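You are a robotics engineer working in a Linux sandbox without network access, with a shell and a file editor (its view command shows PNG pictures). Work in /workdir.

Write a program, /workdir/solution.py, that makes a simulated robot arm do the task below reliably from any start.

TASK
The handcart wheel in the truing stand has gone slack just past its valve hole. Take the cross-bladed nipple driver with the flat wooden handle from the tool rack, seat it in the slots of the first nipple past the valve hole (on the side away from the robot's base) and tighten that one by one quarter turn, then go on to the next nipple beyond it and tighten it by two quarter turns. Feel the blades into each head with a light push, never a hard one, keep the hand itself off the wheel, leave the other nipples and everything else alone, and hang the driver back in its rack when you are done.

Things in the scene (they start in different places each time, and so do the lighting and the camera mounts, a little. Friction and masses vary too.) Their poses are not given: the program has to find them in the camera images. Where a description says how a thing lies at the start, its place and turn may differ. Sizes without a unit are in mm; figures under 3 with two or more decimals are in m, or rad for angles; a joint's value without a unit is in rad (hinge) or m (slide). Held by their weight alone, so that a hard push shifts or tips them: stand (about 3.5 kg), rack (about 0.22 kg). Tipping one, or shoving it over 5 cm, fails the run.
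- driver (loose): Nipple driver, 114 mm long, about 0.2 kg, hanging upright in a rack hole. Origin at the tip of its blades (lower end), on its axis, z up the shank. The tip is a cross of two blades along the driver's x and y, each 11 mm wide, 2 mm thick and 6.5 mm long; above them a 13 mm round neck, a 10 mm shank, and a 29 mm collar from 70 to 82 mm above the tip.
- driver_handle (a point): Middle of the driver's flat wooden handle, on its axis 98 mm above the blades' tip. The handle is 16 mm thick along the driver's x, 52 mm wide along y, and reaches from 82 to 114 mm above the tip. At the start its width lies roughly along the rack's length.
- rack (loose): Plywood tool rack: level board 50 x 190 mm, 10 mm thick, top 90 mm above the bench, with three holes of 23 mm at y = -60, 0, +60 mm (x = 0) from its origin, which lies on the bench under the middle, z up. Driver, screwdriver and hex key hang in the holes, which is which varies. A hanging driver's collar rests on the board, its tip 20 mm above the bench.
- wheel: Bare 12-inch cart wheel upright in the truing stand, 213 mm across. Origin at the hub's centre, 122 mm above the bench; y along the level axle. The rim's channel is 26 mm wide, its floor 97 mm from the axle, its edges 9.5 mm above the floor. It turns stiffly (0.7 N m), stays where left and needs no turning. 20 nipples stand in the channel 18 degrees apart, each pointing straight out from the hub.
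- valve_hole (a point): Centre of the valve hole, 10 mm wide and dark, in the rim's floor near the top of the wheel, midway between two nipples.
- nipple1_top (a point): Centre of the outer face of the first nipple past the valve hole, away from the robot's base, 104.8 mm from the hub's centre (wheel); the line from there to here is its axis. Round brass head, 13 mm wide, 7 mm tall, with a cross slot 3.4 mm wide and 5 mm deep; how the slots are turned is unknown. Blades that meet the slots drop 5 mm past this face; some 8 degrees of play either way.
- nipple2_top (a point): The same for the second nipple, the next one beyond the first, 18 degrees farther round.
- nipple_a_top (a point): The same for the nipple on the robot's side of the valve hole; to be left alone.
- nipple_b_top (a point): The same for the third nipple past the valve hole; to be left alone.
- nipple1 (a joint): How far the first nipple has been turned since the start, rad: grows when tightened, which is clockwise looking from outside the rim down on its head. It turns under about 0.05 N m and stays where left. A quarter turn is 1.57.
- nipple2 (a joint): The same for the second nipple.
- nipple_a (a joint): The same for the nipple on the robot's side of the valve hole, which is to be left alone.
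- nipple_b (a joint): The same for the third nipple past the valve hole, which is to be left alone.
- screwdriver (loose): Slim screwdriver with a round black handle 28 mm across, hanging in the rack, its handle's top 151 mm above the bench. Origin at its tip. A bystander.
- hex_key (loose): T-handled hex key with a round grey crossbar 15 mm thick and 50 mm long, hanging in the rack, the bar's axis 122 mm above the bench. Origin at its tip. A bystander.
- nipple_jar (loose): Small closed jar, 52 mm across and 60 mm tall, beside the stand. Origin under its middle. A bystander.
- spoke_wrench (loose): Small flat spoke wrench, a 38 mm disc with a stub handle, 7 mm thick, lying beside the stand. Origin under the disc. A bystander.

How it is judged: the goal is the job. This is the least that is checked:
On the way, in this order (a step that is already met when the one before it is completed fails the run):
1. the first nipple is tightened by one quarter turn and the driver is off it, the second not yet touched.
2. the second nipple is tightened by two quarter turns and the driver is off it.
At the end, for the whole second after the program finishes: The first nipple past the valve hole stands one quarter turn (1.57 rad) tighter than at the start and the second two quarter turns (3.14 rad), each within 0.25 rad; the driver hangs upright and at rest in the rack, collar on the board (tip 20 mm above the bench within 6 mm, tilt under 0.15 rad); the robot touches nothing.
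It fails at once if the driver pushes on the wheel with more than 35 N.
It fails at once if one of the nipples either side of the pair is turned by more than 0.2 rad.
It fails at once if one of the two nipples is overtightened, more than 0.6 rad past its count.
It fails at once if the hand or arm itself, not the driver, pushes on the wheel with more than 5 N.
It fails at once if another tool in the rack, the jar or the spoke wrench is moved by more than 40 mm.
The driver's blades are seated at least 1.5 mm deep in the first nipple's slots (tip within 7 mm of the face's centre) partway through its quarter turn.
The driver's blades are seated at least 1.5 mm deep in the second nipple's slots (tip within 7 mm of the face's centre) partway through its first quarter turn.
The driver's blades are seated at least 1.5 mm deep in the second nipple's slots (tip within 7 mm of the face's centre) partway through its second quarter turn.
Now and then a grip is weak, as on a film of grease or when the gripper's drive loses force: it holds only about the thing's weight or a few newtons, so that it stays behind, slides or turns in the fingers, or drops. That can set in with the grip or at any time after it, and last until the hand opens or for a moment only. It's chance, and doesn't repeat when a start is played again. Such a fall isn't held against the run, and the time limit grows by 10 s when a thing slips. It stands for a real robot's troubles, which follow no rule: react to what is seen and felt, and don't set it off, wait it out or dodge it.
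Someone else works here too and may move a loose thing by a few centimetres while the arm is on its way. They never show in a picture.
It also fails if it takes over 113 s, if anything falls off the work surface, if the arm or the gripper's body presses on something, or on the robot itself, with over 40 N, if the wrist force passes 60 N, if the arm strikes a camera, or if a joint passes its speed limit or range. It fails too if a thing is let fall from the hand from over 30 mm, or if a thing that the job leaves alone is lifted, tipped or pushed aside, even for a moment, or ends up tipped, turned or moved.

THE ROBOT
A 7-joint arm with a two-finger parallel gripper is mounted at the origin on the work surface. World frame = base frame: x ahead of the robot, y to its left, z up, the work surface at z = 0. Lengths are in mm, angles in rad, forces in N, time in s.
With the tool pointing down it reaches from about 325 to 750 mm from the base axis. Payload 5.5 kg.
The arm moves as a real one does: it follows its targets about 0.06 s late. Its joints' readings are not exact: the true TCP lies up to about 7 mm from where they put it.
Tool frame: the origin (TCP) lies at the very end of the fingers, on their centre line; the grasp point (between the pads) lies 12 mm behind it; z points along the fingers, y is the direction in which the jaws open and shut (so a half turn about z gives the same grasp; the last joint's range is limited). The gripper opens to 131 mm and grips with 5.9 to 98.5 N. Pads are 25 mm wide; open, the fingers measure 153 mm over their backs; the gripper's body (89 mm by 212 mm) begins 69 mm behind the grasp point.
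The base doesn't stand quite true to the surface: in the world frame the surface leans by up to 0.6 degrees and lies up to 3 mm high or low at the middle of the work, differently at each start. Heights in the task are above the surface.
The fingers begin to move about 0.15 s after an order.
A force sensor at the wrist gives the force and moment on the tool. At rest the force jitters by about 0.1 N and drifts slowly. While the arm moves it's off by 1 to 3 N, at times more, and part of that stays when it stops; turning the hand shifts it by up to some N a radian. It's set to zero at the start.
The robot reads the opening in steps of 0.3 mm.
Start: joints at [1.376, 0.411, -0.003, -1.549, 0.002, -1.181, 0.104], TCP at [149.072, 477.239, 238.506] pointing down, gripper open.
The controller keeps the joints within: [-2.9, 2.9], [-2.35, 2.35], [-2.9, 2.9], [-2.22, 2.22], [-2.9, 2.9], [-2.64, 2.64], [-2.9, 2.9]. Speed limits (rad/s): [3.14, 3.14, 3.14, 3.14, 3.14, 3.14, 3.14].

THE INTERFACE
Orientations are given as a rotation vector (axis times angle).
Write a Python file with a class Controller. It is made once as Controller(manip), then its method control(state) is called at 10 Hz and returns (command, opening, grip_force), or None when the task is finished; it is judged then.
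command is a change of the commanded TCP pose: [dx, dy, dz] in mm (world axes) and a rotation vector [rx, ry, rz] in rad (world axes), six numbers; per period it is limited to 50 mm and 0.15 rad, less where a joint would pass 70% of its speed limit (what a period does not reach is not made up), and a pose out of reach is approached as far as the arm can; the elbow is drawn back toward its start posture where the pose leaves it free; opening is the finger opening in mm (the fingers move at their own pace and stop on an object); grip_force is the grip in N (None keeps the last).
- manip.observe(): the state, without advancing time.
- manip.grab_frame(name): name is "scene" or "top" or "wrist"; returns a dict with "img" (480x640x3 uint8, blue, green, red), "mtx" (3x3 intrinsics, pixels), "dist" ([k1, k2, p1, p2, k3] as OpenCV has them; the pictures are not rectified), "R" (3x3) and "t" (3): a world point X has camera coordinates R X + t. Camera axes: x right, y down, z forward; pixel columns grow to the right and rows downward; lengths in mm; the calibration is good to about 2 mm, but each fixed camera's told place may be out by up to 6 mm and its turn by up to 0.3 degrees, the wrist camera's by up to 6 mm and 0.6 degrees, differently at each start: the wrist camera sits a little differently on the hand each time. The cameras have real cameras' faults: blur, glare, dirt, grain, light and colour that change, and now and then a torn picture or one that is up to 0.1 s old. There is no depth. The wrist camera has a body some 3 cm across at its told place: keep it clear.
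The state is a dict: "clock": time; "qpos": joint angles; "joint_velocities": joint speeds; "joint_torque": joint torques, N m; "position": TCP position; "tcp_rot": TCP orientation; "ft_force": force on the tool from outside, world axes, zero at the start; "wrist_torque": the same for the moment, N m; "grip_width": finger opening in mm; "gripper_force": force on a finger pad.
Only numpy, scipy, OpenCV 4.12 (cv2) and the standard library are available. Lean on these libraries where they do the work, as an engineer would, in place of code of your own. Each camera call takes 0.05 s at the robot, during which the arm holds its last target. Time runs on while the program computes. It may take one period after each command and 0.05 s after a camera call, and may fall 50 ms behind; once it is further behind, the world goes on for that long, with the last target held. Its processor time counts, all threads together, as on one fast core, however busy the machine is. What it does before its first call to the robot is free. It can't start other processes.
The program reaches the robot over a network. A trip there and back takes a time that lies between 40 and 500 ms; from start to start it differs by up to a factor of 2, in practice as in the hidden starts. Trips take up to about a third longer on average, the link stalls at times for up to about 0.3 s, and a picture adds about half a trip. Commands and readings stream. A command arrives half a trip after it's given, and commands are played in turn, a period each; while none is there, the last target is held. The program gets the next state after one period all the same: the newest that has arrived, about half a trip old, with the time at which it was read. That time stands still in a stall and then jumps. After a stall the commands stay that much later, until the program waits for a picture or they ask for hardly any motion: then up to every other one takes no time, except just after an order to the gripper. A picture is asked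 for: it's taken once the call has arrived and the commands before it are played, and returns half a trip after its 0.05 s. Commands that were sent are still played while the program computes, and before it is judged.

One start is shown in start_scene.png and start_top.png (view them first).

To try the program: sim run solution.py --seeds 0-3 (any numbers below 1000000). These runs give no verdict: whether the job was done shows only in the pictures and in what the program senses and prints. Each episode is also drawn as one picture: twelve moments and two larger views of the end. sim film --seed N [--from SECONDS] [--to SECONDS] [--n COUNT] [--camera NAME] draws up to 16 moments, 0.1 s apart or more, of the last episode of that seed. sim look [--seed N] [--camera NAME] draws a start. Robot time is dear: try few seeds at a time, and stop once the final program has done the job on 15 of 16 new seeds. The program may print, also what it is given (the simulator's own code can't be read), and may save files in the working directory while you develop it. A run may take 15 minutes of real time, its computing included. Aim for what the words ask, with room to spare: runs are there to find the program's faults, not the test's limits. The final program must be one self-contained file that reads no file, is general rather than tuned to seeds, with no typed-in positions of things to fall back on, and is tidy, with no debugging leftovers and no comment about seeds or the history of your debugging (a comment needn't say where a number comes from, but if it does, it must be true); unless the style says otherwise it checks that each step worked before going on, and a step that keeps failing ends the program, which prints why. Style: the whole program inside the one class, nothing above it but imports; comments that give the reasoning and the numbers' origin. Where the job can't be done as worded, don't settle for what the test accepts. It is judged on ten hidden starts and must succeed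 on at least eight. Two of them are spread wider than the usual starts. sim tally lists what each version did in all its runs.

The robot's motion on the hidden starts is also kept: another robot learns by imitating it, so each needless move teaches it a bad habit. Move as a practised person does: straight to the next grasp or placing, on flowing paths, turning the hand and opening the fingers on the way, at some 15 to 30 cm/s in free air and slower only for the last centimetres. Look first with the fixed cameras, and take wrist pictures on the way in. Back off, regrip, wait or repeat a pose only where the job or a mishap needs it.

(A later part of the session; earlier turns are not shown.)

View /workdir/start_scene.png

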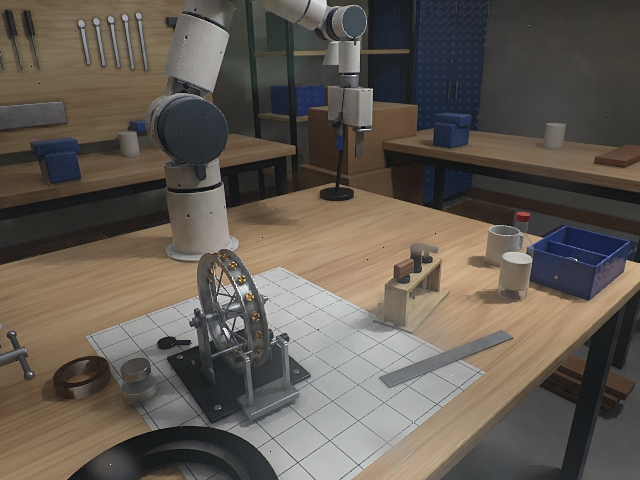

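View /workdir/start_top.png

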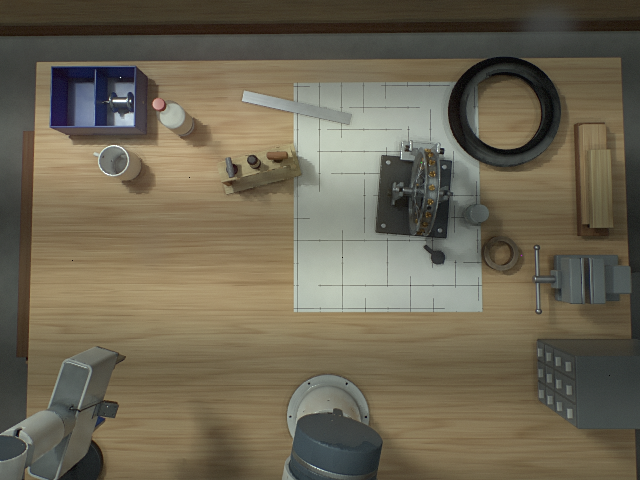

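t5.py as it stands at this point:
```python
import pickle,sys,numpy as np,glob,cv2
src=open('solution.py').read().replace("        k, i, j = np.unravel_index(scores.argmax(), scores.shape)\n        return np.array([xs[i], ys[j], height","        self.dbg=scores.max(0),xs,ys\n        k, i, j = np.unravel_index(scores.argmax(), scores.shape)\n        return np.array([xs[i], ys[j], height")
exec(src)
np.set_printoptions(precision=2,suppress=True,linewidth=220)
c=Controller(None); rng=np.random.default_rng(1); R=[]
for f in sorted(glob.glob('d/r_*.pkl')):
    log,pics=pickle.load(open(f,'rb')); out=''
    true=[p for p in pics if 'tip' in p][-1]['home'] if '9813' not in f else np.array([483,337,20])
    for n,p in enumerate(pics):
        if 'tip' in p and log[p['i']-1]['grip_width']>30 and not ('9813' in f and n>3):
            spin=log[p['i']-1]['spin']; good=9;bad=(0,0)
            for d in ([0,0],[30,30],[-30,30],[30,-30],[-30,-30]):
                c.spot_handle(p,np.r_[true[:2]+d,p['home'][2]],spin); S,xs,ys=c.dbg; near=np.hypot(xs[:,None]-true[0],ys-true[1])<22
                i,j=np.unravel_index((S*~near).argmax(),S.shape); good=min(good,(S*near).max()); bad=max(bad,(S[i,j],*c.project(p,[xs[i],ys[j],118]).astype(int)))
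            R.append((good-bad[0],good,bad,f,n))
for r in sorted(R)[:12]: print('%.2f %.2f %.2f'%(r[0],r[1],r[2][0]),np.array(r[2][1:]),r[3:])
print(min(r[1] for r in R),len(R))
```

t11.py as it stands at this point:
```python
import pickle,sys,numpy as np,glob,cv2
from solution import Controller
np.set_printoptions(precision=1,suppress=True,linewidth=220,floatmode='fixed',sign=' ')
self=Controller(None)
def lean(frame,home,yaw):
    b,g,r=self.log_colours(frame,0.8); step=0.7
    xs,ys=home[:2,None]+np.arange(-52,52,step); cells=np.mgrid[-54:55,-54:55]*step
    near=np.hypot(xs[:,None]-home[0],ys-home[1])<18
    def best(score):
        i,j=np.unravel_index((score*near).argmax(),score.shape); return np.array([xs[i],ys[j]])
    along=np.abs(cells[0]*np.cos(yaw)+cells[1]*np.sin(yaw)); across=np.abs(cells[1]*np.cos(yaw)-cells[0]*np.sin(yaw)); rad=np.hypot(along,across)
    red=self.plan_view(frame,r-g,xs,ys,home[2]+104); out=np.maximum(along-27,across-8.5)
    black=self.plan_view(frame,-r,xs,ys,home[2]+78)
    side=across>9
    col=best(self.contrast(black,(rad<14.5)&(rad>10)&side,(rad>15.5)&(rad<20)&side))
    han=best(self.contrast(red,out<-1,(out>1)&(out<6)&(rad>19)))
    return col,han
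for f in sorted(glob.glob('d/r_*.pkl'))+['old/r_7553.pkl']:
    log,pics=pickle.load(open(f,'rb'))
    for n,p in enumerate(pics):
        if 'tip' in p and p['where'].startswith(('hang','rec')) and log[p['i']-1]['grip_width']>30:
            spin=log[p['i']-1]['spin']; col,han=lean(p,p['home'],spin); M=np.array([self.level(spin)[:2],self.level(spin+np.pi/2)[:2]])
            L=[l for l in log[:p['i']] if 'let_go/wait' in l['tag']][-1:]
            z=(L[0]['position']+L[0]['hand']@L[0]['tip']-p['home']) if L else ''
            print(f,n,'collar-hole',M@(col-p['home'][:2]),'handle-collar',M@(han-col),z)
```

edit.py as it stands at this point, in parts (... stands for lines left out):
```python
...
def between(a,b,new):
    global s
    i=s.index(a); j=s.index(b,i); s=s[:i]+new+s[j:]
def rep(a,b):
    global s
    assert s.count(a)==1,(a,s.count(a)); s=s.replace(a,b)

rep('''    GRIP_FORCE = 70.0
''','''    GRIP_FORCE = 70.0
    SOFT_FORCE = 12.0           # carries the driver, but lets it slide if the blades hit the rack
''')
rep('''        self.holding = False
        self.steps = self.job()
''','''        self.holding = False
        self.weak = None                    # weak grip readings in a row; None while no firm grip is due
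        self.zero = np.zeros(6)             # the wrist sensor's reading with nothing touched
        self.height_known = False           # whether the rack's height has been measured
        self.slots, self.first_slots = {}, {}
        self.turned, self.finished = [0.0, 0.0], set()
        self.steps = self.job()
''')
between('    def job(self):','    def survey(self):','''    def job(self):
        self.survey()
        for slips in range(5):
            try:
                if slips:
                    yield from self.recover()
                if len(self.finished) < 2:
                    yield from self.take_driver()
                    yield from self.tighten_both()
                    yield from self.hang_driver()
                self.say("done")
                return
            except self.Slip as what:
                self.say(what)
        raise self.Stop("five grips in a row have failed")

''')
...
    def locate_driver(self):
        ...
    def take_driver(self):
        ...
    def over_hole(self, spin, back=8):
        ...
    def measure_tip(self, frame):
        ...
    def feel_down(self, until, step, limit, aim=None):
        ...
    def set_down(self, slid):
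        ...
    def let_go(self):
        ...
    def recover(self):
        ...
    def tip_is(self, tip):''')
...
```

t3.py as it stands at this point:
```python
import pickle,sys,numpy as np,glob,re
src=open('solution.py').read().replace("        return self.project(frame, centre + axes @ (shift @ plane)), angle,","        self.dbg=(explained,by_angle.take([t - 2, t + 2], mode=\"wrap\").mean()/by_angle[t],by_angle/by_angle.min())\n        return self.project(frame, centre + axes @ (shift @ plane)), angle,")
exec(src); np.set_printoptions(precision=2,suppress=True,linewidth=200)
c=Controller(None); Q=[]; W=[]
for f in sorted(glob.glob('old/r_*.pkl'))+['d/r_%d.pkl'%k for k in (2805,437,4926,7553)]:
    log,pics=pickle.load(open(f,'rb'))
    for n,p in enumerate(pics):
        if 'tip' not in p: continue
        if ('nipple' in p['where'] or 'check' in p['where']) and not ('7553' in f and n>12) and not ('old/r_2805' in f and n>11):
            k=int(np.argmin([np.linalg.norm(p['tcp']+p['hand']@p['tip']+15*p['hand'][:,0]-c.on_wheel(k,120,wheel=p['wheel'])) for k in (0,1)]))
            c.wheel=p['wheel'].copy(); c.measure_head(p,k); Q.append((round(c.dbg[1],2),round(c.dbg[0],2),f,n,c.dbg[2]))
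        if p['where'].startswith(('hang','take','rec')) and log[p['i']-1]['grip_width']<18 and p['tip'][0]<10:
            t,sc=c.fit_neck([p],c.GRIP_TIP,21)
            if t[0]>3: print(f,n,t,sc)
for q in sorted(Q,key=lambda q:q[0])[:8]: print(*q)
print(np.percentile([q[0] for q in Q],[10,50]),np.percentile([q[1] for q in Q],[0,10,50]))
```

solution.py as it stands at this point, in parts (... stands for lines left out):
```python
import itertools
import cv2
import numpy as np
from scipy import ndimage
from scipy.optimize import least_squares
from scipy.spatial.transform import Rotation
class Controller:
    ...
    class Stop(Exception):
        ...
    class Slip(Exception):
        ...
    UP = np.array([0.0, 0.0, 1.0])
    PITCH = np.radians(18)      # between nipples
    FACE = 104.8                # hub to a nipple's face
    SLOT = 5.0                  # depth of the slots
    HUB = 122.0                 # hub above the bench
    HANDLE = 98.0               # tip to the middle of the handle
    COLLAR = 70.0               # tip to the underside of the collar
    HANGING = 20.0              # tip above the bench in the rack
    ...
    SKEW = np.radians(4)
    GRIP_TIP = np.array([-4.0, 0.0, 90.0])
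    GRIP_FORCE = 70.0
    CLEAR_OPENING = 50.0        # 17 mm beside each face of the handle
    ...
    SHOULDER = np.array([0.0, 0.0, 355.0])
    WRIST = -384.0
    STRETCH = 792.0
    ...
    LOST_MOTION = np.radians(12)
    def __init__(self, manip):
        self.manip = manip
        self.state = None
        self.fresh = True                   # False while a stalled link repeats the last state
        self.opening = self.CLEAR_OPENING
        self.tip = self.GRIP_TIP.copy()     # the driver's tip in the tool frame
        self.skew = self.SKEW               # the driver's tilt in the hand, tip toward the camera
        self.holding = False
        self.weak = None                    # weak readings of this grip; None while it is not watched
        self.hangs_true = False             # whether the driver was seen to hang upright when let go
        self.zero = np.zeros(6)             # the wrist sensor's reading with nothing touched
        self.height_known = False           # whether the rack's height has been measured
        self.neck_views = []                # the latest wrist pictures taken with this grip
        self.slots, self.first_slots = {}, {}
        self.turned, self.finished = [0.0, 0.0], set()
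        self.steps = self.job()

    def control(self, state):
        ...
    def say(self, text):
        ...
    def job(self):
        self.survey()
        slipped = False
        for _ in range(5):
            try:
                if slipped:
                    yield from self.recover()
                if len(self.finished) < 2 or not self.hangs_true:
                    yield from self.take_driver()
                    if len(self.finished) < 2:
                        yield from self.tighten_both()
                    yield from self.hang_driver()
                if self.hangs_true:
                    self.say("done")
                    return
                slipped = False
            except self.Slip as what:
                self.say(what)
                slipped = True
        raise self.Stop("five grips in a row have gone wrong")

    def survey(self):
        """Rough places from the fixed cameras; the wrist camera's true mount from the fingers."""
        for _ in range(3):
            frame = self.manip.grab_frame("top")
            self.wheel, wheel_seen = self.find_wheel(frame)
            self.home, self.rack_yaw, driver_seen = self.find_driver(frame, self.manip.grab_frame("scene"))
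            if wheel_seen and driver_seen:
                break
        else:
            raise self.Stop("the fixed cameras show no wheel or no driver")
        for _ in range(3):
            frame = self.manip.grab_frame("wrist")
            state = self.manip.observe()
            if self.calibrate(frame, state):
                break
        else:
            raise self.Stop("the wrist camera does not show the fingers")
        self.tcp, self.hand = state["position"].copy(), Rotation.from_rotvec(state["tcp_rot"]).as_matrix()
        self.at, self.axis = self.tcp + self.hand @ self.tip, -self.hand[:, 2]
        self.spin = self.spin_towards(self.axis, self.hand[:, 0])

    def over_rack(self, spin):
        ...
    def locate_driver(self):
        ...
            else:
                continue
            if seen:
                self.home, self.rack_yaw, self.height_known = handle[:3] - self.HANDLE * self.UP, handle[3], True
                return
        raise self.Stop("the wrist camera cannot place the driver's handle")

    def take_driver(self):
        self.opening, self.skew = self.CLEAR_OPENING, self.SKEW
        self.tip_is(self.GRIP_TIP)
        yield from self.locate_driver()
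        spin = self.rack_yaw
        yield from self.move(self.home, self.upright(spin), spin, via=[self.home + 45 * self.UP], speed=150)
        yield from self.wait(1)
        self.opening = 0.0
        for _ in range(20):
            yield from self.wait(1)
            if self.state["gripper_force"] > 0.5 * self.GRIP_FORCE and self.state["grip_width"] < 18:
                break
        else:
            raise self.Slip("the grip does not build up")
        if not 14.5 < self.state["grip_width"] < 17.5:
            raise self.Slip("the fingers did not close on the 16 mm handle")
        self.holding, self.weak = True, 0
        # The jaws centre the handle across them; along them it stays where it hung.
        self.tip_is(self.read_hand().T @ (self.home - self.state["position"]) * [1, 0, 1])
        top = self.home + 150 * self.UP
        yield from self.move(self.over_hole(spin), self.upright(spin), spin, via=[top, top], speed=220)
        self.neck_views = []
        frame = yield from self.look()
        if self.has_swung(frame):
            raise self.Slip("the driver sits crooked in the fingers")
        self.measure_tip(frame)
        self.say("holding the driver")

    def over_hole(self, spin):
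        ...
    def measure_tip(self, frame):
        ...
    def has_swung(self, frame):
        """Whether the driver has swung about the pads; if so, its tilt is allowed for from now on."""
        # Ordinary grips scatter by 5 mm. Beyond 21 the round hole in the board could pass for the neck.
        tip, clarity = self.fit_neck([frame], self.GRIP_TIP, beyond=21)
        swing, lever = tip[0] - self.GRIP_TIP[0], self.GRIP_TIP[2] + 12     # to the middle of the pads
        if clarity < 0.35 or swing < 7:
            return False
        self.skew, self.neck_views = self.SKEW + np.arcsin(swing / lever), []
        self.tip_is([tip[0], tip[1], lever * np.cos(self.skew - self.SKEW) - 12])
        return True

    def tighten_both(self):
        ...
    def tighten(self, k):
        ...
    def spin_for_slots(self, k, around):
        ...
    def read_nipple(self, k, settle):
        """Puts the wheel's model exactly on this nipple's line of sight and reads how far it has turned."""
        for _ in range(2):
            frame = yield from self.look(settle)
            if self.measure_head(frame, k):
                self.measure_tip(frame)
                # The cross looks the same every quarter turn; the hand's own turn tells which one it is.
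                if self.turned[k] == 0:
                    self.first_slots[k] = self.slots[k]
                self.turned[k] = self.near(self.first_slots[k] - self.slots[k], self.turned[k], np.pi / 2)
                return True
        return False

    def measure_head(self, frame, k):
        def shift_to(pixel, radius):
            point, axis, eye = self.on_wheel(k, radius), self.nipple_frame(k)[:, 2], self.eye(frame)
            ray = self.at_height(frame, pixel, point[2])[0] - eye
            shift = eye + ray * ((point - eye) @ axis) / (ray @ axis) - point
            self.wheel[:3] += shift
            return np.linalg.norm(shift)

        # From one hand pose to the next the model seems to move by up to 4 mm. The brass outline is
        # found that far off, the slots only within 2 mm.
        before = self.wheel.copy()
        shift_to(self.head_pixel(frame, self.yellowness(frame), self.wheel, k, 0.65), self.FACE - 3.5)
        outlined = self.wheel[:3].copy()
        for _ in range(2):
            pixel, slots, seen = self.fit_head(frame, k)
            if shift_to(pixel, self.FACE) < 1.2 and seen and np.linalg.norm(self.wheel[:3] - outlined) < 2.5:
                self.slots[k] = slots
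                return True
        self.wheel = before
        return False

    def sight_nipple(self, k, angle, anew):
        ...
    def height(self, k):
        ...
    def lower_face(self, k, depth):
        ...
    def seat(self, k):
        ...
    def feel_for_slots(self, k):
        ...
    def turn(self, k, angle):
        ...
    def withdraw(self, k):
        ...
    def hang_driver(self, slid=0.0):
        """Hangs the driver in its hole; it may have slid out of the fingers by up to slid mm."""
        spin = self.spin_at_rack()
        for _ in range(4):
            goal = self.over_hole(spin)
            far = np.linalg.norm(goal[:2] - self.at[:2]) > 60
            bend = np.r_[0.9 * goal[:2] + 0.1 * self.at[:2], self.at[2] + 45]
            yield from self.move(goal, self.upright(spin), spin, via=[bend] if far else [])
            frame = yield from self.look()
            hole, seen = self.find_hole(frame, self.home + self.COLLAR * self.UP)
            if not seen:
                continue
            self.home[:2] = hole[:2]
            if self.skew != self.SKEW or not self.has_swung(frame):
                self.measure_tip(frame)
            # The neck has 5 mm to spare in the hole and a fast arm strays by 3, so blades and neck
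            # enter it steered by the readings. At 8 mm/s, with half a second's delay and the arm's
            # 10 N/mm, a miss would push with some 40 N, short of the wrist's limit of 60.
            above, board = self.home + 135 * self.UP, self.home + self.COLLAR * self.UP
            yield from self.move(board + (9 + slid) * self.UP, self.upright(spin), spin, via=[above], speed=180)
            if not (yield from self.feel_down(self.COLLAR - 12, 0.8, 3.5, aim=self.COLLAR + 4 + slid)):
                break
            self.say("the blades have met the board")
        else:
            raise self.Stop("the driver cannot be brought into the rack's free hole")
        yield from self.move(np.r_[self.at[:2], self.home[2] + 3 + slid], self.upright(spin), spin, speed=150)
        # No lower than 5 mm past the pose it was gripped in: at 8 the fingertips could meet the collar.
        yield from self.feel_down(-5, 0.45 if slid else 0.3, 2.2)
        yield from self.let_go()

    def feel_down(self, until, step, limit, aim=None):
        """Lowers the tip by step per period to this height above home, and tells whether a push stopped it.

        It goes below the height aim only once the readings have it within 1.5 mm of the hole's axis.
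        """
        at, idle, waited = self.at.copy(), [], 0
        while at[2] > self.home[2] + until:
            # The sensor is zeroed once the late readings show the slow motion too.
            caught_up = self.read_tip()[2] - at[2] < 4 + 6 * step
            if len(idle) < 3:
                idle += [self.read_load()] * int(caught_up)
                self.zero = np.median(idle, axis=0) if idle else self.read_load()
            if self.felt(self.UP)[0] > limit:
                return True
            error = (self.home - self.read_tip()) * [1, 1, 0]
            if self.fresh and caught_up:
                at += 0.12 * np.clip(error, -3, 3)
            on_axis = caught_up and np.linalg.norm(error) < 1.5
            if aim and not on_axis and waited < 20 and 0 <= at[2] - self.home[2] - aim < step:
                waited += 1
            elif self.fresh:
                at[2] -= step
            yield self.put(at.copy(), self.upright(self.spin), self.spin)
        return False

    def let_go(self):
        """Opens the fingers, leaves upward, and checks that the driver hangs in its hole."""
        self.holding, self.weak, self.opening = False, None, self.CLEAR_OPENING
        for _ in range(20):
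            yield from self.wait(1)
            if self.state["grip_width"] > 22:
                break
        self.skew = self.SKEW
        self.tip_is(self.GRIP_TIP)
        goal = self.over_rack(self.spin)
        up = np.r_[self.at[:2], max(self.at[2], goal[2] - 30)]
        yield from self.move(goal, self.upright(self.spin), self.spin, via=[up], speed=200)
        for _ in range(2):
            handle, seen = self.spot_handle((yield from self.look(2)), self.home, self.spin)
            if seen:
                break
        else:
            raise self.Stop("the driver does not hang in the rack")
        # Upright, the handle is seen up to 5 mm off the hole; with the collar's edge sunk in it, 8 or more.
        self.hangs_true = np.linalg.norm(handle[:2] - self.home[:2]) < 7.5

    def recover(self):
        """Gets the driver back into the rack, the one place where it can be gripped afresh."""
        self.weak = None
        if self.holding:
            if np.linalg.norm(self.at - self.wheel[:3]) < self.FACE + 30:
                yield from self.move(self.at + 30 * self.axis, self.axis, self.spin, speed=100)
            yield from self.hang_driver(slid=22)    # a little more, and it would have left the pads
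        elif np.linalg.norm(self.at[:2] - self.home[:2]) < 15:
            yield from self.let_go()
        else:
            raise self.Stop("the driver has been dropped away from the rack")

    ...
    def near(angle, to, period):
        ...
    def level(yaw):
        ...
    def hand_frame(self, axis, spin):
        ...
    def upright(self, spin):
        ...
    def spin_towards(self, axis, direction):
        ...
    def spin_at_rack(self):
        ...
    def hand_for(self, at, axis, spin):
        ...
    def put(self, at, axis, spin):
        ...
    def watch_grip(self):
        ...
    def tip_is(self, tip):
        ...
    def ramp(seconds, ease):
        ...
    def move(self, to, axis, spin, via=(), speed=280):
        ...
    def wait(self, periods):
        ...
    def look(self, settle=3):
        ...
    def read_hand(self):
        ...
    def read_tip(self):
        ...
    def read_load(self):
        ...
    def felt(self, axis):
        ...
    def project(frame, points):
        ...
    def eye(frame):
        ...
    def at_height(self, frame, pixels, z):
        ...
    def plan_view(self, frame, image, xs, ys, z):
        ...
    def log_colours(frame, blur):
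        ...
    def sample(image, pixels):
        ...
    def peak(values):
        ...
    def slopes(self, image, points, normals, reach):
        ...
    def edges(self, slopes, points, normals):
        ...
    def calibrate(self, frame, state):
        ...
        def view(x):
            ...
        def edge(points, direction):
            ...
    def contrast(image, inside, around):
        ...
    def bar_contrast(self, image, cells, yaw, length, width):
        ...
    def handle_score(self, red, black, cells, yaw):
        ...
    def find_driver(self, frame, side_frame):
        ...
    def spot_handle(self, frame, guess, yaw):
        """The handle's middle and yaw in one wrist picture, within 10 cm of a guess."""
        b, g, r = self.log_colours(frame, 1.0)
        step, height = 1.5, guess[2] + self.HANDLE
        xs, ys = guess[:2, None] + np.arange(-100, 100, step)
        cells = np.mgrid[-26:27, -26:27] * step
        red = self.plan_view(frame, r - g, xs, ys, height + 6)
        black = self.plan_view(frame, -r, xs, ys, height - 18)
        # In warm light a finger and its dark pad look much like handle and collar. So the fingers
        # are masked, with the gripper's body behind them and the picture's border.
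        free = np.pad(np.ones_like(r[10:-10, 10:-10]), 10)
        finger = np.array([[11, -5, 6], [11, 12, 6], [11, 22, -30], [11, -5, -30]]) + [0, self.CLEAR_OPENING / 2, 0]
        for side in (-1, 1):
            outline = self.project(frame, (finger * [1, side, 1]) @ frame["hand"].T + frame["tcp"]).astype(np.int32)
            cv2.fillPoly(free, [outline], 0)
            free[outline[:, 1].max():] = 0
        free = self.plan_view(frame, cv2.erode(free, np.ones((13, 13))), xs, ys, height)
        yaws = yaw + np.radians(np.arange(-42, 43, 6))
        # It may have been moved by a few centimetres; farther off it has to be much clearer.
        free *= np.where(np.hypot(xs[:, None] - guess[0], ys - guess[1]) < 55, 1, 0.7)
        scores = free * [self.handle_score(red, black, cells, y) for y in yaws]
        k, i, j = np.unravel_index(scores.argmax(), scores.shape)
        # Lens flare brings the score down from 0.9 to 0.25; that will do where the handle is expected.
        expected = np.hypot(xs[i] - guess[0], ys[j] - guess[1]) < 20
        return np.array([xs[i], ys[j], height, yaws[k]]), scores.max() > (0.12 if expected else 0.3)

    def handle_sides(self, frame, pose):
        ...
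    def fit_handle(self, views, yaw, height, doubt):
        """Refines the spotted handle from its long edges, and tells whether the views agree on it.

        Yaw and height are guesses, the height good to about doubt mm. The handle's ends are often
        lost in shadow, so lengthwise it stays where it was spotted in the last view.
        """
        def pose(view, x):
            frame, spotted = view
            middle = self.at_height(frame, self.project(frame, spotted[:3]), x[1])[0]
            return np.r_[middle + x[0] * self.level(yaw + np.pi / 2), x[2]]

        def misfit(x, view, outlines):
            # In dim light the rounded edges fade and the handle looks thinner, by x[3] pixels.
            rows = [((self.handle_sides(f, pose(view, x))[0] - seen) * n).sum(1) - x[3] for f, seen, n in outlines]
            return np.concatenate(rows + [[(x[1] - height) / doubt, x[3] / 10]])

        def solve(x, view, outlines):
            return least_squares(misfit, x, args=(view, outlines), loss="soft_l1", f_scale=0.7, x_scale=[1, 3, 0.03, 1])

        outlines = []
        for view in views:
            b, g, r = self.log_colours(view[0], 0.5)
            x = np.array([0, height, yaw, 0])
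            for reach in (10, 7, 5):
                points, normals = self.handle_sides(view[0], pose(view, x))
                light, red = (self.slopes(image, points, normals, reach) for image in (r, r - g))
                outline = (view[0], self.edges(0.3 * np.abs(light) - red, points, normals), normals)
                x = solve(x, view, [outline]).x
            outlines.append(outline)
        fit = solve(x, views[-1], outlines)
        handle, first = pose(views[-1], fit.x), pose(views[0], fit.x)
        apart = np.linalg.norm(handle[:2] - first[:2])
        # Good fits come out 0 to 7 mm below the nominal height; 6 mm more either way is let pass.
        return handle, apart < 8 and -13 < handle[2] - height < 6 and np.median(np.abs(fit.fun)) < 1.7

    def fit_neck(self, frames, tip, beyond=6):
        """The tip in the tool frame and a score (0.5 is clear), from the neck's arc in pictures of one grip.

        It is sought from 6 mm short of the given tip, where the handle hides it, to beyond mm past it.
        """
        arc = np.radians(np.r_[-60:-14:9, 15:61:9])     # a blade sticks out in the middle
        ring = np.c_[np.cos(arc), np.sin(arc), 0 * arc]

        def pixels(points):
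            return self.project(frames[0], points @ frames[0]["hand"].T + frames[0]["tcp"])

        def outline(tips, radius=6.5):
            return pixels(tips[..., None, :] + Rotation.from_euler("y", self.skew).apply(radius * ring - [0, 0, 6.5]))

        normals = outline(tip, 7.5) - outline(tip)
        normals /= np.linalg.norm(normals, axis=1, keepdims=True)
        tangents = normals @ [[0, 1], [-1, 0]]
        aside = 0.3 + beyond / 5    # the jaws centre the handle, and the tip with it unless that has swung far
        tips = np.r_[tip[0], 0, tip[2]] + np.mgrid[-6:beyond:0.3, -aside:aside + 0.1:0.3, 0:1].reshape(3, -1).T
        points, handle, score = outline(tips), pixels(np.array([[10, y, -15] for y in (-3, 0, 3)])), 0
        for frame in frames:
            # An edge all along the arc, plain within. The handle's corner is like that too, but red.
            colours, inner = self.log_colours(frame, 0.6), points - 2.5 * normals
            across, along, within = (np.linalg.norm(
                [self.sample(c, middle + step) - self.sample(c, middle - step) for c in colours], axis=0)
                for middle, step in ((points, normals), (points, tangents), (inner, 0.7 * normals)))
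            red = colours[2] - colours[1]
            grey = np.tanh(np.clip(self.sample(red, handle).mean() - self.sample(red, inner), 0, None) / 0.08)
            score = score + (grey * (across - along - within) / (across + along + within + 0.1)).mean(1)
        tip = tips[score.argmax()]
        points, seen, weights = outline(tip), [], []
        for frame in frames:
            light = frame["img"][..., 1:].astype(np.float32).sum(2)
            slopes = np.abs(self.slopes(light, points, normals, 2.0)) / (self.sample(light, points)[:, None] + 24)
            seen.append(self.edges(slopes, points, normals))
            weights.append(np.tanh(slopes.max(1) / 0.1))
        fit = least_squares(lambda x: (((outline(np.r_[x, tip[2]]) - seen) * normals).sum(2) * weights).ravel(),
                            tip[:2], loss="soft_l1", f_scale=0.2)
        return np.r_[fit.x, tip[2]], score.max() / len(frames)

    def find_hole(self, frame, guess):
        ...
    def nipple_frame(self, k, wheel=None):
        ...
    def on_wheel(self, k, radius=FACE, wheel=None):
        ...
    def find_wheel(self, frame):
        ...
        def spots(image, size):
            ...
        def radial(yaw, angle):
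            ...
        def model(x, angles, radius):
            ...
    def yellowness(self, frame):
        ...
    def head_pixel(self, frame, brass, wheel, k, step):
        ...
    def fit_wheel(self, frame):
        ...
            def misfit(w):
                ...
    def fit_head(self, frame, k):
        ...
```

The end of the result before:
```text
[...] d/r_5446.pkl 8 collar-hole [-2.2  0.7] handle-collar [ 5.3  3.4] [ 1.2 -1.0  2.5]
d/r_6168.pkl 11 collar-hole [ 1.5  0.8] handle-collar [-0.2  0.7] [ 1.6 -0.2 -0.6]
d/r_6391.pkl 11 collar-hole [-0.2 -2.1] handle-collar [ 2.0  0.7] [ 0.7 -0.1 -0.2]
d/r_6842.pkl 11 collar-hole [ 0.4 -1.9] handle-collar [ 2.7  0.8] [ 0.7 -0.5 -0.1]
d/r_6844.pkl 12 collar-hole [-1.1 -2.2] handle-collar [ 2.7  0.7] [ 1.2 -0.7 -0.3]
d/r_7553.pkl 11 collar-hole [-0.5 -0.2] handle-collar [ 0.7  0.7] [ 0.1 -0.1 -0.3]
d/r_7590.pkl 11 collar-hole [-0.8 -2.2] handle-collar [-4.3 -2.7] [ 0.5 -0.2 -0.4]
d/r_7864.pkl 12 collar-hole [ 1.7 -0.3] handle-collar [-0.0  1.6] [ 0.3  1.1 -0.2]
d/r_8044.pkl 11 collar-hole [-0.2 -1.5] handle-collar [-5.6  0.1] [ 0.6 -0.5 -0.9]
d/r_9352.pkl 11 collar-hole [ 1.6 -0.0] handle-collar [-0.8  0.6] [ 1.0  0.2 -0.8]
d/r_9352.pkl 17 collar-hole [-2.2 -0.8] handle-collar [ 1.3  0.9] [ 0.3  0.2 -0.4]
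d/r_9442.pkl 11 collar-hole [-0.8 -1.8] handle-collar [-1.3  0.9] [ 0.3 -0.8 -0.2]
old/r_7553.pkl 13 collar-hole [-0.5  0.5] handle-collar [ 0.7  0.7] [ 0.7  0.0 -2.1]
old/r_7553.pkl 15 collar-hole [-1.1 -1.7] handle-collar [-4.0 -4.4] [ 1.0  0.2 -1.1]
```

```bash
cd /workdir && python3 - <<'E'
s=open('t11.py').read()
a=s.index("    han=best("); b=s.index("for f in sorted")
s=s[:a]+'''    h,ok=self.spot_handle(frame,home,yaw); h,ok=self.fit_handle([(frame,h)],yaw,h[2],.3)
    ahead=self.level(yaw); aside=self.level(yaw+np.pi/2); colp=np.r_[col,home[2]+112]
    off=(h[:3]-colp)@aside
    t=np.arange(-42,-10,.5); P=colp+off*aside+t[:,None,None]*ahead+np.arange(-4,5,2)[:,None]*aside
    prof=np.array([self.sample(c,self.project(frame,P)).mean(1) for c in (r,r-g)]); sl=np.gradient(prof,axis=1)
    e=np.clip(sl[1],0,None)+.3*np.abs(sl[0]); i=e.argmax()
    return col,col+(t[i]+26)*ahead[:2]+off*aside[:2]
'''+s[b:]
s=s.replace("p['where'].startswith(('hang','rec'))","(p['where'].startswith(('hang','rec')) or (n>8 and 'locate' in p['where']))")
open('t11.py','w').write(s)
E
python3 t11.py | cut -c1-75
```

```text
d/r_100.pkl 11 collar-hole [ 0.3  1.2] handle-collar [-5.0  1.2] [ 1.6  1.4
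d/r_2359.pkl 11 collar-hole [-0.6 -0.9] handle-collar [ 3.0  1.6] [ 0.8  0.
d/r_2550.pkl 11 collar-hole [ 0.1  0.5] handle-collar [ 2.5  0.9] [ 1.4 -0.
d/r_2641.pkl 11 collar-hole [ 0.2  0.5] handle-collar [ 3.0  0.3] [ 0.5  0.
d/r_2805.pkl 11 collar-hole [-0.6 -2.0] handle-collar [ 4.0  0.6] [ 0.7 -0.
d/r_3343.pkl 12 collar-hole [-5.0 -1.3] handle-collar [-1.0  0.9] [ 1.0  2.
d/r_3971.pkl 11 collar-hole [ 2.4 -0.4] handle-collar [-7.5  0.8] [-0.0  0.
d/r_408.pkl 11 collar-hole [ 3.6 -0.8] handle-collar [ 2.0  1.2] [-0.5 -1.5
d/r_437.pkl 11 collar-hole [ 0.8 -0.5] handle-collar [ 2.0  0.9] [-0.7  0.2
d/r_4926.pkl 11 collar-hole [-0.4  0.6] handle-collar [ 3.0  1.2] [ 0.8  0.
d/r_543.pkl 13 collar-hole [ 0.4  1.2] handle-collar [ 2.0  1.2] [ 1.2  0.9
d/r_5446.pkl 8 collar-hole [-2.2  0.7] handle-collar [ 7.0  3.1] [ 1.2 -1.0
d/r_5446.pkl 9 collar-hole [-3.2  0.5] handle-collar [ 8.0  3.3] [ 1.2 -1.0
d/r_6168.pkl 11 collar-hole [ 1.5  0.8] handle-collar [ 1.5  1.1] [ 1.6 -0.
d/r_6391.pkl 11 collar-hole [-0.2 -2.1] handle-collar [ 3.5  0.8] [ 0.7 -0.
d/r_6842.pkl 11 collar-hole [ 0.4 -1.9] handle-collar [-9.0  0.8] [ 0.7 -0.
d/r_6844.pkl 12 collar-hole [-1.1 -2.2] handle-collar [-6.0  1.0] [ 1.2 -0.
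d/r_7553.pkl 11 collar-hole [-0.5 -0.2] handle-collar [ 3.0  0.9] [ 0.1 -0.
d/r_7590.pkl 11 collar-hole [-0.8 -2.2] handle-collar [-2.5 -1.0] [ 0.5 -0.
d/r_7864.pkl 12 collar-hole [ 1.7 -0.3] handle-collar [ 2.0  1.5] [ 0.3  1.
d/r_8044.pkl 11 collar-hole [-0.2 -1.5] handle-collar [-4.0  1.5] [ 0.6 -0.
d/r_9352.pkl 11 collar-hole [ 1.6 -0.0] handle-collar [ 1.0  1.4] [ 1.0  0.
d/r_9352.pkl 12 collar-hole [ 1.6 -0.0] handle-collar [ 1.0  1.3] [ 1.0  0.
d/r_9352.pkl 17 collar-hole [-2.2 -0.8] handle-collar [ 4.0  0.9] [ 0.3  0.
d/r_9442.pkl 11 collar-hole [-0.8 -1.8] handle-collar [ 2.0  1.2] [ 0.3 -0.
old/r_7553.pkl 13 collar-hole [-0.5  0.5] handle-collar [ 3.0  0.9] [ 0.7  
old/r_7553.pkl 14 collar-hole [ 0.2  0.5] handle-collar [ 2.0  0.8] [ 0.7  
old/r_7553.pkl 15 collar-hole [-1.1 -1.7] handle-collar [-2.5 -4.8] [ 1.0  
old/r_7553.pkl 16 collar-hole [-1.1 -1.7] handle-collar [-3.0 -4.7] [ 1.0
```

```bash
cd /workdir && sed -i 's/for c in (r,r-g)/for c in (g,r-g)/; s/e=np.clip(sl\[1\],0,None)+.3\*np.abs(sl\[0\])/e=sl[1]-.3*sl[0]/' t11.py && python3 t11.py | cut -c1-66; python3 - <<'E'
import pickle,cv2,numpy as np
ims=[]
for f,n in (('d/r_7590.pkl',11),('d/r_5446.pkl',8),('old/r_7553.pkl',15),('d/r_6842.pkl',11),('d/r_3343.pkl',12)):
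    p=pickle.load(open(f,'rb'))[1][n]; ims.append((255*(cv2.resize(p['img'][170:300,290:390],None,fx=3,fy=3,interpolation=cv2.INTER_CUBIC)/255.)**.7).astype(np.uint8))
cv2.imwrite('z2.png',np.hstack(ims))
E
```

View /workdir/z2.png

```text
d/r_100.pkl 11 collar-hole [ 0.3  1.2] handle-collar [ 2.5  1.2] [
d/r_2359.pkl 11 collar-hole [-0.6 -0.9] handle-collar [ 3.0  1.6] 
d/r_2550.pkl 11 collar-hole [ 0.1  0.5] handle-collar [ 2.5  0.9] 
d/r_2641.pkl 11 collar-hole [ 0.2  0.5] handle-collar [ 3.0  0.3] 
d/r_2805.pkl 11 collar-hole [-0.6 -2.0] handle-collar [ 4.0  0.6] 
d/r_3343.pkl 12 collar-hole [-5.0 -1.3] handle-collar [-3.0  0.9] 
d/r_3971.pkl 11 collar-hole [ 2.4 -0.4] handle-collar [-8.0  0.8] 
d/r_408.pkl 11 collar-hole [ 3.6 -0.8] handle-collar [ 2.0  1.2] [
d/r_437.pkl 11 collar-hole [ 0.8 -0.5] handle-collar [ 2.0  0.9] [
d/r_4926.pkl 11 collar-hole [-0.4  0.6] handle-collar [ 3.0  1.2] 
d/r_543.pkl 13 collar-hole [ 0.4  1.2] handle-collar [ 2.0  1.2] [
d/r_5446.pkl 8 collar-hole [-2.2  0.7] handle-collar [ 7.0  3.1] [
d/r_5446.pkl 9 collar-hole [-3.2  0.5] handle-collar [ 8.0  3.3] [
d/r_6168.pkl 11 collar-hole [ 1.5  0.8] handle-collar [ 1.5  1.1] 
d/r_6391.pkl 11 collar-hole [-0.2 -2.1] handle-collar [ 3.5  0.8] 
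d/r_6842.pkl 11 collar-hole [ 0.4 -1.9] handle-collar [-9.0  0.8] 
d/r_6844.pkl 12 collar-hole [-1.1 -2.2] handle-collar [-8.0  1.0] 
d/r_7553.pkl 11 collar-hole [-0.5 -0.2] handle-collar [ 2.5  0.9] 
d/r_7590.pkl 11 collar-hole [-0.8 -2.2] handle-collar [-2.5 -1.0] 
d/r_7864.pkl 12 collar-hole [ 1.7 -0.3] handle-collar [ 2.0  1.5] 
d/r_8044.pkl 11 collar-hole [-0.2 -1.5] handle-collar [-4.5  1.5] 
d/r_9352.pkl 11 collar-hole [ 1.6 -0.0] handle-collar [ 1.0  1.4] 
d/r_9352.pkl 12 collar-hole [ 1.6 -0.0] handle-collar [ 1.0  1.3] 
d/r_9352.pkl 17 collar-hole [-2.2 -0.8] handle-collar [ 4.0  0.9] 
d/r_9442.pkl 11 collar-hole [-0.8 -1.8] handle-collar [ 2.0  1.2] 
old/r_7553.pkl 13 collar-hole [-0.5  0.5] handle-collar [ 3.0  0.9
old/r_7553.pkl 14 collar-hole [ 0.2  0.5] handle-collar [ 2.0  0.8
old/r_7553.pkl 15 collar-hole [-1.1 -1.7] handle-collar [-3.0 -4.8
old/r_7553.pkl 16 collar-hole [-1.1 -1.7] handle-collar [-3.0 -4.7
```

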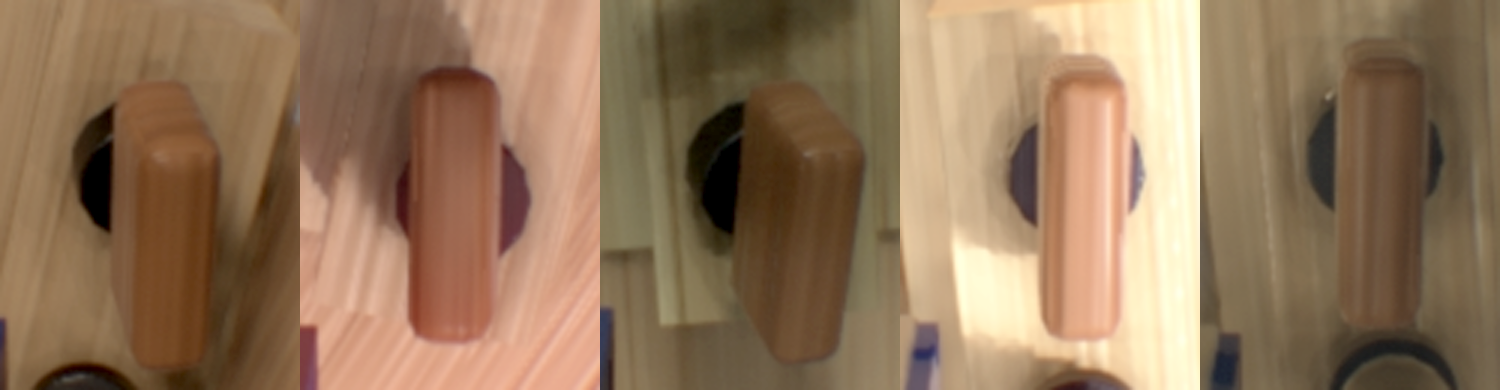

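```bash
cd /workdir && sim film --seed 28 --from 46.1 --to 47.6 --n 16 --camera wrist && python3 -c "
import cv2,glob,os,numpy as np
f=max(glob.glob('pics/part_*_28.png'),key=os.path.getmtime); im=cv2.imread(f)
c=[cv2.resize(im[r*225+95:r*225+165,q*300+125:q*300+200],None,fx=3,fy=3,interpolation=cv2.INTER_CUBIC) for r in range(4) for q in range(4)]
cv2.imwrite('z2.png',np.vstack([np.hstack(c[:8]),np.hstack(c[8:])]))"; python3 - <<'E'
import pickle,numpy as np,glob
from scipy.spatial.transform import Rotation as Ro
np.set_printoptions(precision=1,suppress=True,floatmode='fixed',sign=' ')
for f in sorted(glob.glob('/workdir/d/r_*.pkl')):
    log,pics=pickle.load(open(f,'rb')); I=[i for i,l in enumerate(log) if 'let_go/wait' in l['tag'] and l['grip_width']<16.5 and l['gripper_force']>50]
    if not I: continue
    l=log[I[-1]]; m=log[I[-1]+2]; H=Ro.from_rotvec(l['tcp_rot']).as_matrix(); z=l['zero']; home=[p for p in pics if 'tip' in p and p['i']>I[-1]][0]['home']
    print(f[-10:],'F(tool)',H.T@(l['ft_force']-z[:3]),'M',H.T@(l['wrist_torque']-z[3:]),'spring',H.T@(m['position']-l['position']),'off',H.T@(l['position']+H@l['tip']-home))
E
```

View /workdir/z2.png

```text
picture: /workdir/pics/part_6_28.png
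r_2805.pkl F(tool) [-1.8 -2.5 -9.9] M [ 0.5 -0.5  0.0] spring [ 0.2 -0.4  1.4] off [ 0.5  0.9  0.2]
r_5446.pkl F(tool) [  2.0  -2.9 -17.7] M [ 0.8  0.2  0.1] spring [ 0.2 -0.3  1.5] off [-0.5  0.7 -2.3]
r_6391.pkl F(tool) [ -3.7  -4.1 -18.0] M [ 0.9 -1.0  0.0] spring [ 0.5 -0.2  1.7] off [ 0.7  0.8  0.2]
r_6842.pkl F(tool) [ -1.9  -3.0 -12.1] M [ 0.6 -0.6  0.0] spring [ 0.1 -0.2  1.2] off [ 0.7  0.7  0.0]
r_7553.pkl F(tool) [  0.4   3.5 -15.6] M [-0.8 -0.1 -0.0] spring [ 0.2  0.1  1.1] off [ 0.1 -0.0  0.3]
r_7590.pkl F(tool) [ -2.0   2.3 -10.8] M [-0.7 -0.6  0.0] spring [ 0.1 -0.5  0.7] off [ 0.2 -0.3  0.4]
r_7864.pkl F(tool) [ -2.9   3.7 -21.1] M [-1.2 -0.7  0.0] spring [-0.1 -0.8  1.1] off [ 0.3 -0.7  0.3]
r_9352.pkl F(tool) [-0.8 -2.5 -8.1] M [ 0.4 -0.2 -0.0] spring [ 0.5  0.3  0.2] off [ 0.1  0.4  0.2]
Traceback (most recent call last):
  File "<string>", line 4, in <module>
    c=[cv2.resize(im[r*225+95:r*225+165,q*300+125:q*300+200],None,fx=3,fy=3,interpolation=cv2.INTER_CUBIC) for r in range(4) for q in range(4)]
       ~~~~~~~~~~^^^^^^^^^^^^^^^^^^^^^^^^^^^^^^^^^^^^^^^^^^^^^^^^^^^^^^^^^^^^^^^^^^^^^^^^^^^^^^^^^^^^^^^^^
cv2.error: OpenCV(4.12.0) /io/opencv/modules/imgproc/src/resize.cpp:4208: error: (-215:Assertion failed) !ssize.empty() in function 'resize'
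```

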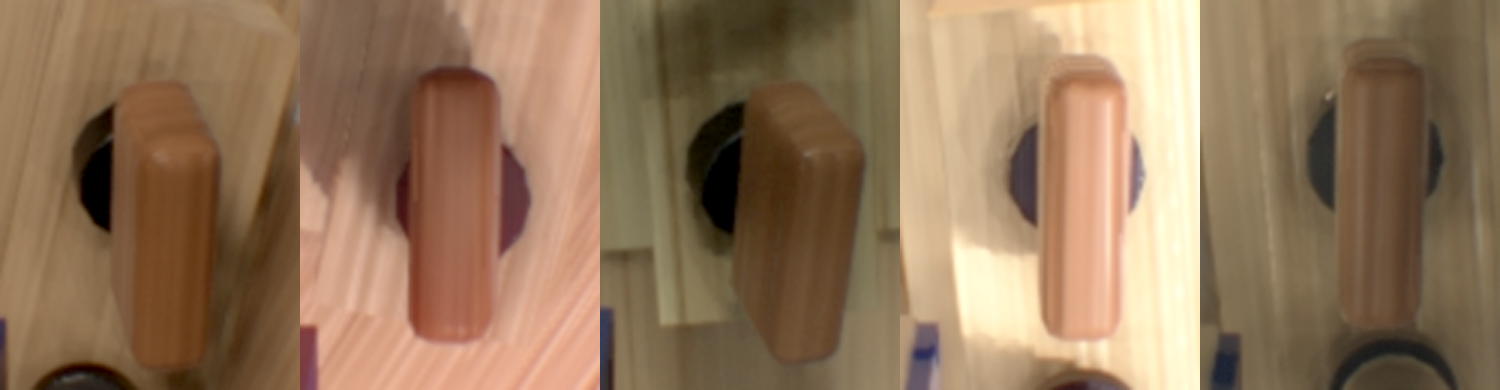

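```bash
cd /workdir && python3 -c "
import cv2,glob,os,numpy as np
im=cv2.imread('pics/part_6_28.png'); R=im.shape[0]//225
c=[cv2.resize(im[r*225+95:r*225+165,q*300+125:q*300+200],None,fx=3,fy=3,interpolation=cv2.INTER_CUBIC) for r in range(R) for q in range(4)]; n=len(c)//2; print(R)
cv2.imwrite('z2.png',np.vstack([np.hstack(c[:n]),np.hstack(c[n:])]))"
```

View /workdir/z2.png

```text
2
```

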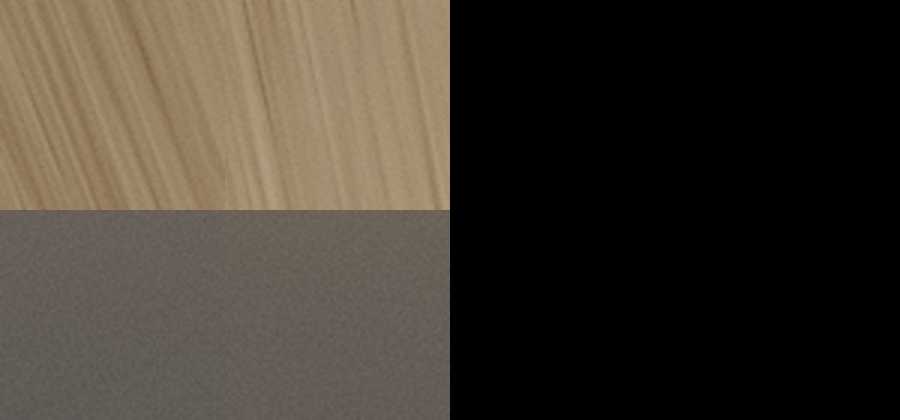

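View /workdir/pics/part_6_28.png

```bash
cd /workdir && ls -lt pics/*_28.png | head; sim tally | tail -12
```

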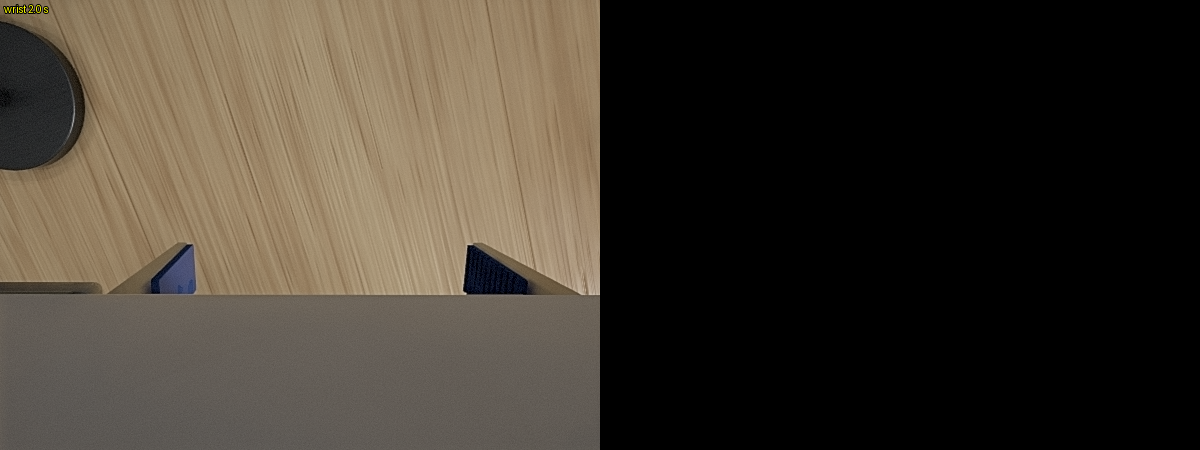

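```text
-rw-r--r-- 1 agent agent  363809 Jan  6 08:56 pics/part_6_28.png
-rw-r--r-- 1 agent agent 1782162 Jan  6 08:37 pics/film_69_28.png
-rw-r--r-- 1 agent agent 1593773 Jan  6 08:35 pics/film_67_28.png
-rw-r--r-- 1 agent agent 1604725 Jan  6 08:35 pics/film_66_28.png
version 9, solution.py: 4 runs, on seeds 12-15; peak wrist force 17 N, highest fall 0 mm, largest shift of a thing to be left alone 0 mm
version 10, dev.py: 6 runs, on seeds 16-21; peak wrist force 26 N, highest fall 0 mm, largest shift of a thing to be left alone 40 mm
version 11, dev.py: 4 runs, on seeds 16,19-21; peak wrist force 33 N, highest fall 0 mm, largest shift of a thing to be left alone 1 mm
version 12, dev.py: 6 runs, on seeds 19,21-25; peak wrist force 17 N, highest fall 0 mm, largest shift of a thing to be left alone 0 mm
version 13, solution.py: 8 runs, on seeds 24-31; peak wrist force 21 N, highest fall 0 mm, largest shift of a thing to be left alone 0 mm
version 14, dev.py: 2 runs, on seeds 24,28; peak wrist force 2 N, highest fall 0 mm, largest shift of a thing to be left alone 0 mm
version 15, solution.py: 9 runs, on seeds 28,32-39; peak wrist force 43 N, highest fall 0 mm, largest shift of a thing to be left alone 0 mm
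version 16, dev.py: 1 runs, on seeds 39; peak wrist force 3 N, highest fall 0 mm, largest shift of a thing to be left alone 0 mm
version 17, probe2.py: 40 runs, on seeds 12-51; peak wrist force 1 N, highest fall 0 mm, largest shift of a thing to be left alone 0 mm
version 18, solution.py as it stands: 19 runs, on seeds 33,38-39,60-75; peak wrist force 37 N, highest fall 0 mm, largest shift of a thing to be left alone 0 mm
version 19, dev.py: 1 runs, on seeds 39; peak wrist force 21 N, highest fall 0 mm, largest shift of a thing to be left alone 0 mm
version 20, dev.py: 2 runs, on seeds 74-75; peak wrist force 19 N, highest fall 0 mm, largest shift of a thing to be left alone 16 mm
```

```bash
cd /workdir && cp solution.py v4.py && cat > edit18.py <<'E'
exec(open('edit.py').read().split("rep('''    GRIP_FORCE")[0])
rep('''        self.hangs_true = False             # whether the driver was seen to hang upright when let go
''','')
between('        slipped = False\n        for _ in range(5):','    def survey','''        for slips in range(5):
            try:
                if slips:
                    yield from self.recover()
                if len(self.finished) < 2:
                    yield from self.take_driver()
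                    yield from self.tighten_both()
                    yield from self.hang_driver()
                self.say("done")
                return
            except self.Slip as what:
                self.say(what)
        raise self.Stop("five grips in a row have gone wrong")

''')
between('''        yield from self.move(self.home, self.upright(spin), spin, via=[self.home + 45''','''        self.holding, self.weak = True, 0''','''        yield from self.grip(spin)
''')
rep('''    def take_driver(self):''','''    def grip(self, spin):
        yield from self.move(self.home, self.upright(spin), spin, via=[self.home + 45 * self.UP], speed=150)
        yield from self.wait(1)
        self.opening = 0.0
        for _ in range(20):
            yield from self.wait(1)
            if self.state["gripper_force"] > 0.5 * self.GRIP_FORCE and self.state["grip_width"] < 18:
                break
        else:
            raise self.Slip("the grip does not build up")
        if not 14.5 < self.state["grip_width"] < 17.5:
            raise self.Slip("the fingers did not close on the 16 mm handle")

    def take_driver(self):''')
rep('''        tip, clarity = self.fit_neck([frame], self.GRIP_TIP, beyond=21)
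        swing, lever = tip[0] - self.GRIP_TIP[0], self.GRIP_TIP[2] + 12     # to the middle of the pads
''','''        tip, clarity = self.fit_neck([frame], self.GRIP_TIP, beyond=21)
        swing, lever = tip[0] - self.tip[0], self.tip[2] + 12       # to the middle of the pads
''')
between('''        yield from self.move(np.r_[self.at[:2], self.home[2] + 3 + slid]''','    def feel_down','''        # Let go while pressed on the board, the driver may be flicked over, its collar's edge into
        # the hole. It lands within 1 mm of the height it was gripped at, so it is let go just above
        # that: the readings are 1.5 mm behind. One that has slid lands sooner, and is eased off again.
        yield from self.move(np.r_[self.at[:2], self.home[2] + 6 + slid], self.upright(spin), spin, speed=150)
        step = 0.45 if slid else 0.3
        if (yield from self.feel_down(-3, step, 2.5, aim=4 + slid, enough=1.2 + 5 * step)):
            yield from self.move(self.at + 7 * step * self.UP, self.upright(spin), spin)
        yield from self.let_go()
        yield from self.see_that_it_hangs()

''')
between('    def feel_down','''        at, idle, waited = self.at.copy()''','''    def feel_down(self, until, step, limit, aim, enough=-np.inf):
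        """Lowers the tip by step per period, and tells whether a push above limit stopped it.

        Heights are above home. It passes aim only once the readings have it within 1.5 mm of the
        hole's axis, and ends when the order has come to until or the readings to enough.
        """
''')
rep("        while at[2] > self.home[2] + until:","        while at[2] > self.home[2] + until and self.read_tip()[2] > self.home[2] + enough:")
rep("if aim and not on_axis","if not on_axis")
rep('''        """Opens the fingers, leaves upward, and checks that the driver hangs in its hole."""''','''        """Opens the fingers and leaves upward."""''')
between('''        for _ in range(2):
            handle, seen = self.spot_handle((yield from self.look(2))''','    def recover','''
    def see_that_it_hangs(self):
        """Checks that the driver hangs upright in its hole, and sets it straight if it leans."""
        for _ in range(4):
            frame = yield from self.look(2)
            handle, seen = self.spot_handle(frame, self.home, self.spin)
            if not seen:
                continue
            collar, lean = self.fit_collar(frame, handle)
            # Upright, the lean measures 0.3 to 1.6 mm, the camera being off the hand's middle.
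            if abs(lean - 1) < 1.35:
                return
            # The closing jaws right it sideways. Its collar is then put over the hole's middle to fall flat.
            self.say("the driver leans in the rack")
            self.opening, ahead = self.CLEAR_OPENING + 14, self.level(self.spin)
            yield from self.grip(self.spin)
            shift = np.clip((self.home - collar) @ ahead, -4, 4) * ahead
            yield from self.move(self.home + 4 * self.UP + shift, self.upright(self.spin), self.spin)
            yield from self.wait(2)
            yield from self.let_go()
        raise self.Stop("the driver does not hang upright in the rack")

''')
rep('''            yield from self.let_go()
        else:
            raise self.Stop("the driver has been dropped''','''            yield from self.let_go()
            yield from self.see_that_it_hangs()
        else:
            raise self.Stop("the driver has been dropped''')
rep('''    def fit_neck(self''','''    def fit_collar(self, frame, handle):
        """The middle of the hanging driver's collar, and how far the spotted handle lies to the left of it."""
        step, height = 0.7, self.home[2] + self.COLLAR + 8
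        xs, ys = handle[:2, None] + np.arange(-35, 35, step)
        cells = np.mgrid[-29:30, -29:30] * step
        left = self.level(self.spin + np.pi / 2)
        radius, beside = np.hypot(*cells), np.abs(cells[0] * left[0] + cells[1] * left[1]) > 9
        black = self.plan_view(frame, -self.log_colours(frame, 0.8)[2], xs, ys, height)
        score = self.contrast(black, beside & (radius > 10) & (radius < 14.5), beside & (radius > 15.5) & (radius < 20))
        score *= np.hypot(xs[:, None] - handle[0], ys - handle[1]) < 14
        i, j = np.unravel_index(score.argmax(), score.shape)
        collar = np.array([xs[0] + step * self.peak(score[:, j]), ys[0] + step * self.peak(score[i]), height])
        handle = self.fit_handle([(frame, handle)], self.spin, handle[2], 0.3)[0]
        return collar, (handle[:3] - collar) @ left

    def fit_neck(self''')
rep('''        # Good fits come out 0 to 7 mm below the nominal height; 6 mm more either way is let pass.
        return handle, apart < 8 and -13 < handle[2] - height < 6 and''','''        # Good fits come out 0 to 7 mm below the nominal height. Too low would put the fingers on the collar.
        return handle, apart < 8 and -9 < handle[2] - height < 6 and''')
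rep('''        # It may have been moved by a few centimetres; farther off it has to be much clearer.
        free *= np.where(np.hypot(xs[:, None] - guess[0], ys - guess[1]) < 55, 1, 0.7)
''','''        # It may have been moved by a few centimetres. As far off as the next tool, which looks red
        # too in warm light, it has to be much clearer.
        free *= np.where(np.hypot(xs[:, None] - guess[0], ys - guess[1]) < 42, 1, 0.6)
''')
open('solution.py','w').write(s)
E
python3 edit18.py; awk 'length>120{print FILENAME": "FNR}' solution.py; cat > t12.py <<'E'
import pickle,sys,numpy as np,glob
from solution import Controller
np.set_printoptions(precision=1,suppress=True,linewidth=220)
c=Controller(None); out=[]
for f in sorted(glob.glob('d/r_*.pkl'))+sorted(glob.glob('old/r_*.pkl')):
    log,pics=pickle.load(open(f,'rb'))
    for n,p in enumerate(pics):
        if 'tip' in p and p['where'].startswith(('hang','rec')) and log[p['i']-1]['grip_width']>30:
            c.spin=log[p['i']-1]['spin']; c.home=p['home']; h,ok=c.spot_handle(p,c.home,c.spin); out.append((round(float(c.fit_collar(p,h)[1]),2),f,n))
out=sorted(out); print(out[:5],out[-4:],len(out),sep='\n')
log,pics=pickle.load(open('d/r_5446.pkl','rb')); p=pics[3]; print(p['home'],c.spot_handle(p,p['home'],log[p['i']-1]['spin']))
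E
python3 t12.py; python3 t5.py | head -5
```

```text
[(-5.19, 'old/r_7553.pkl', 15), (-1.02, 'd/r_7590.pkl', 11), (0.55, 'd/r_2641.pkl', 11), (0.55, 'old/r_2641.pkl', 11), (0.57, 'old/r_7553.pkl', 13)]
[(1.5, 'old/r_8044.pkl', 11), (1.51, 'd/r_2359.pkl', 11), (1.51, 'old/r_2359.pkl', 11), (3.07, 'd/r_5446.pkl', 8)]
38
[522.5 187.5  20. ] (array([517., 188., 118.,   2.]), np.True_)
Traceback (most recent call last):
  File "/workdir/t5.py", line 13, in <module>
    c.spot_handle(p,np.r_[true[:2]+d,p['home'][2]],spin); S,xs,ys=c.dbg; near=np.hypot(xs[:,None]-true[0],ys-true[1])<22
                                                                  ^^^^^
AttributeError: 'Controller' object has no attribute 'dbg'
```

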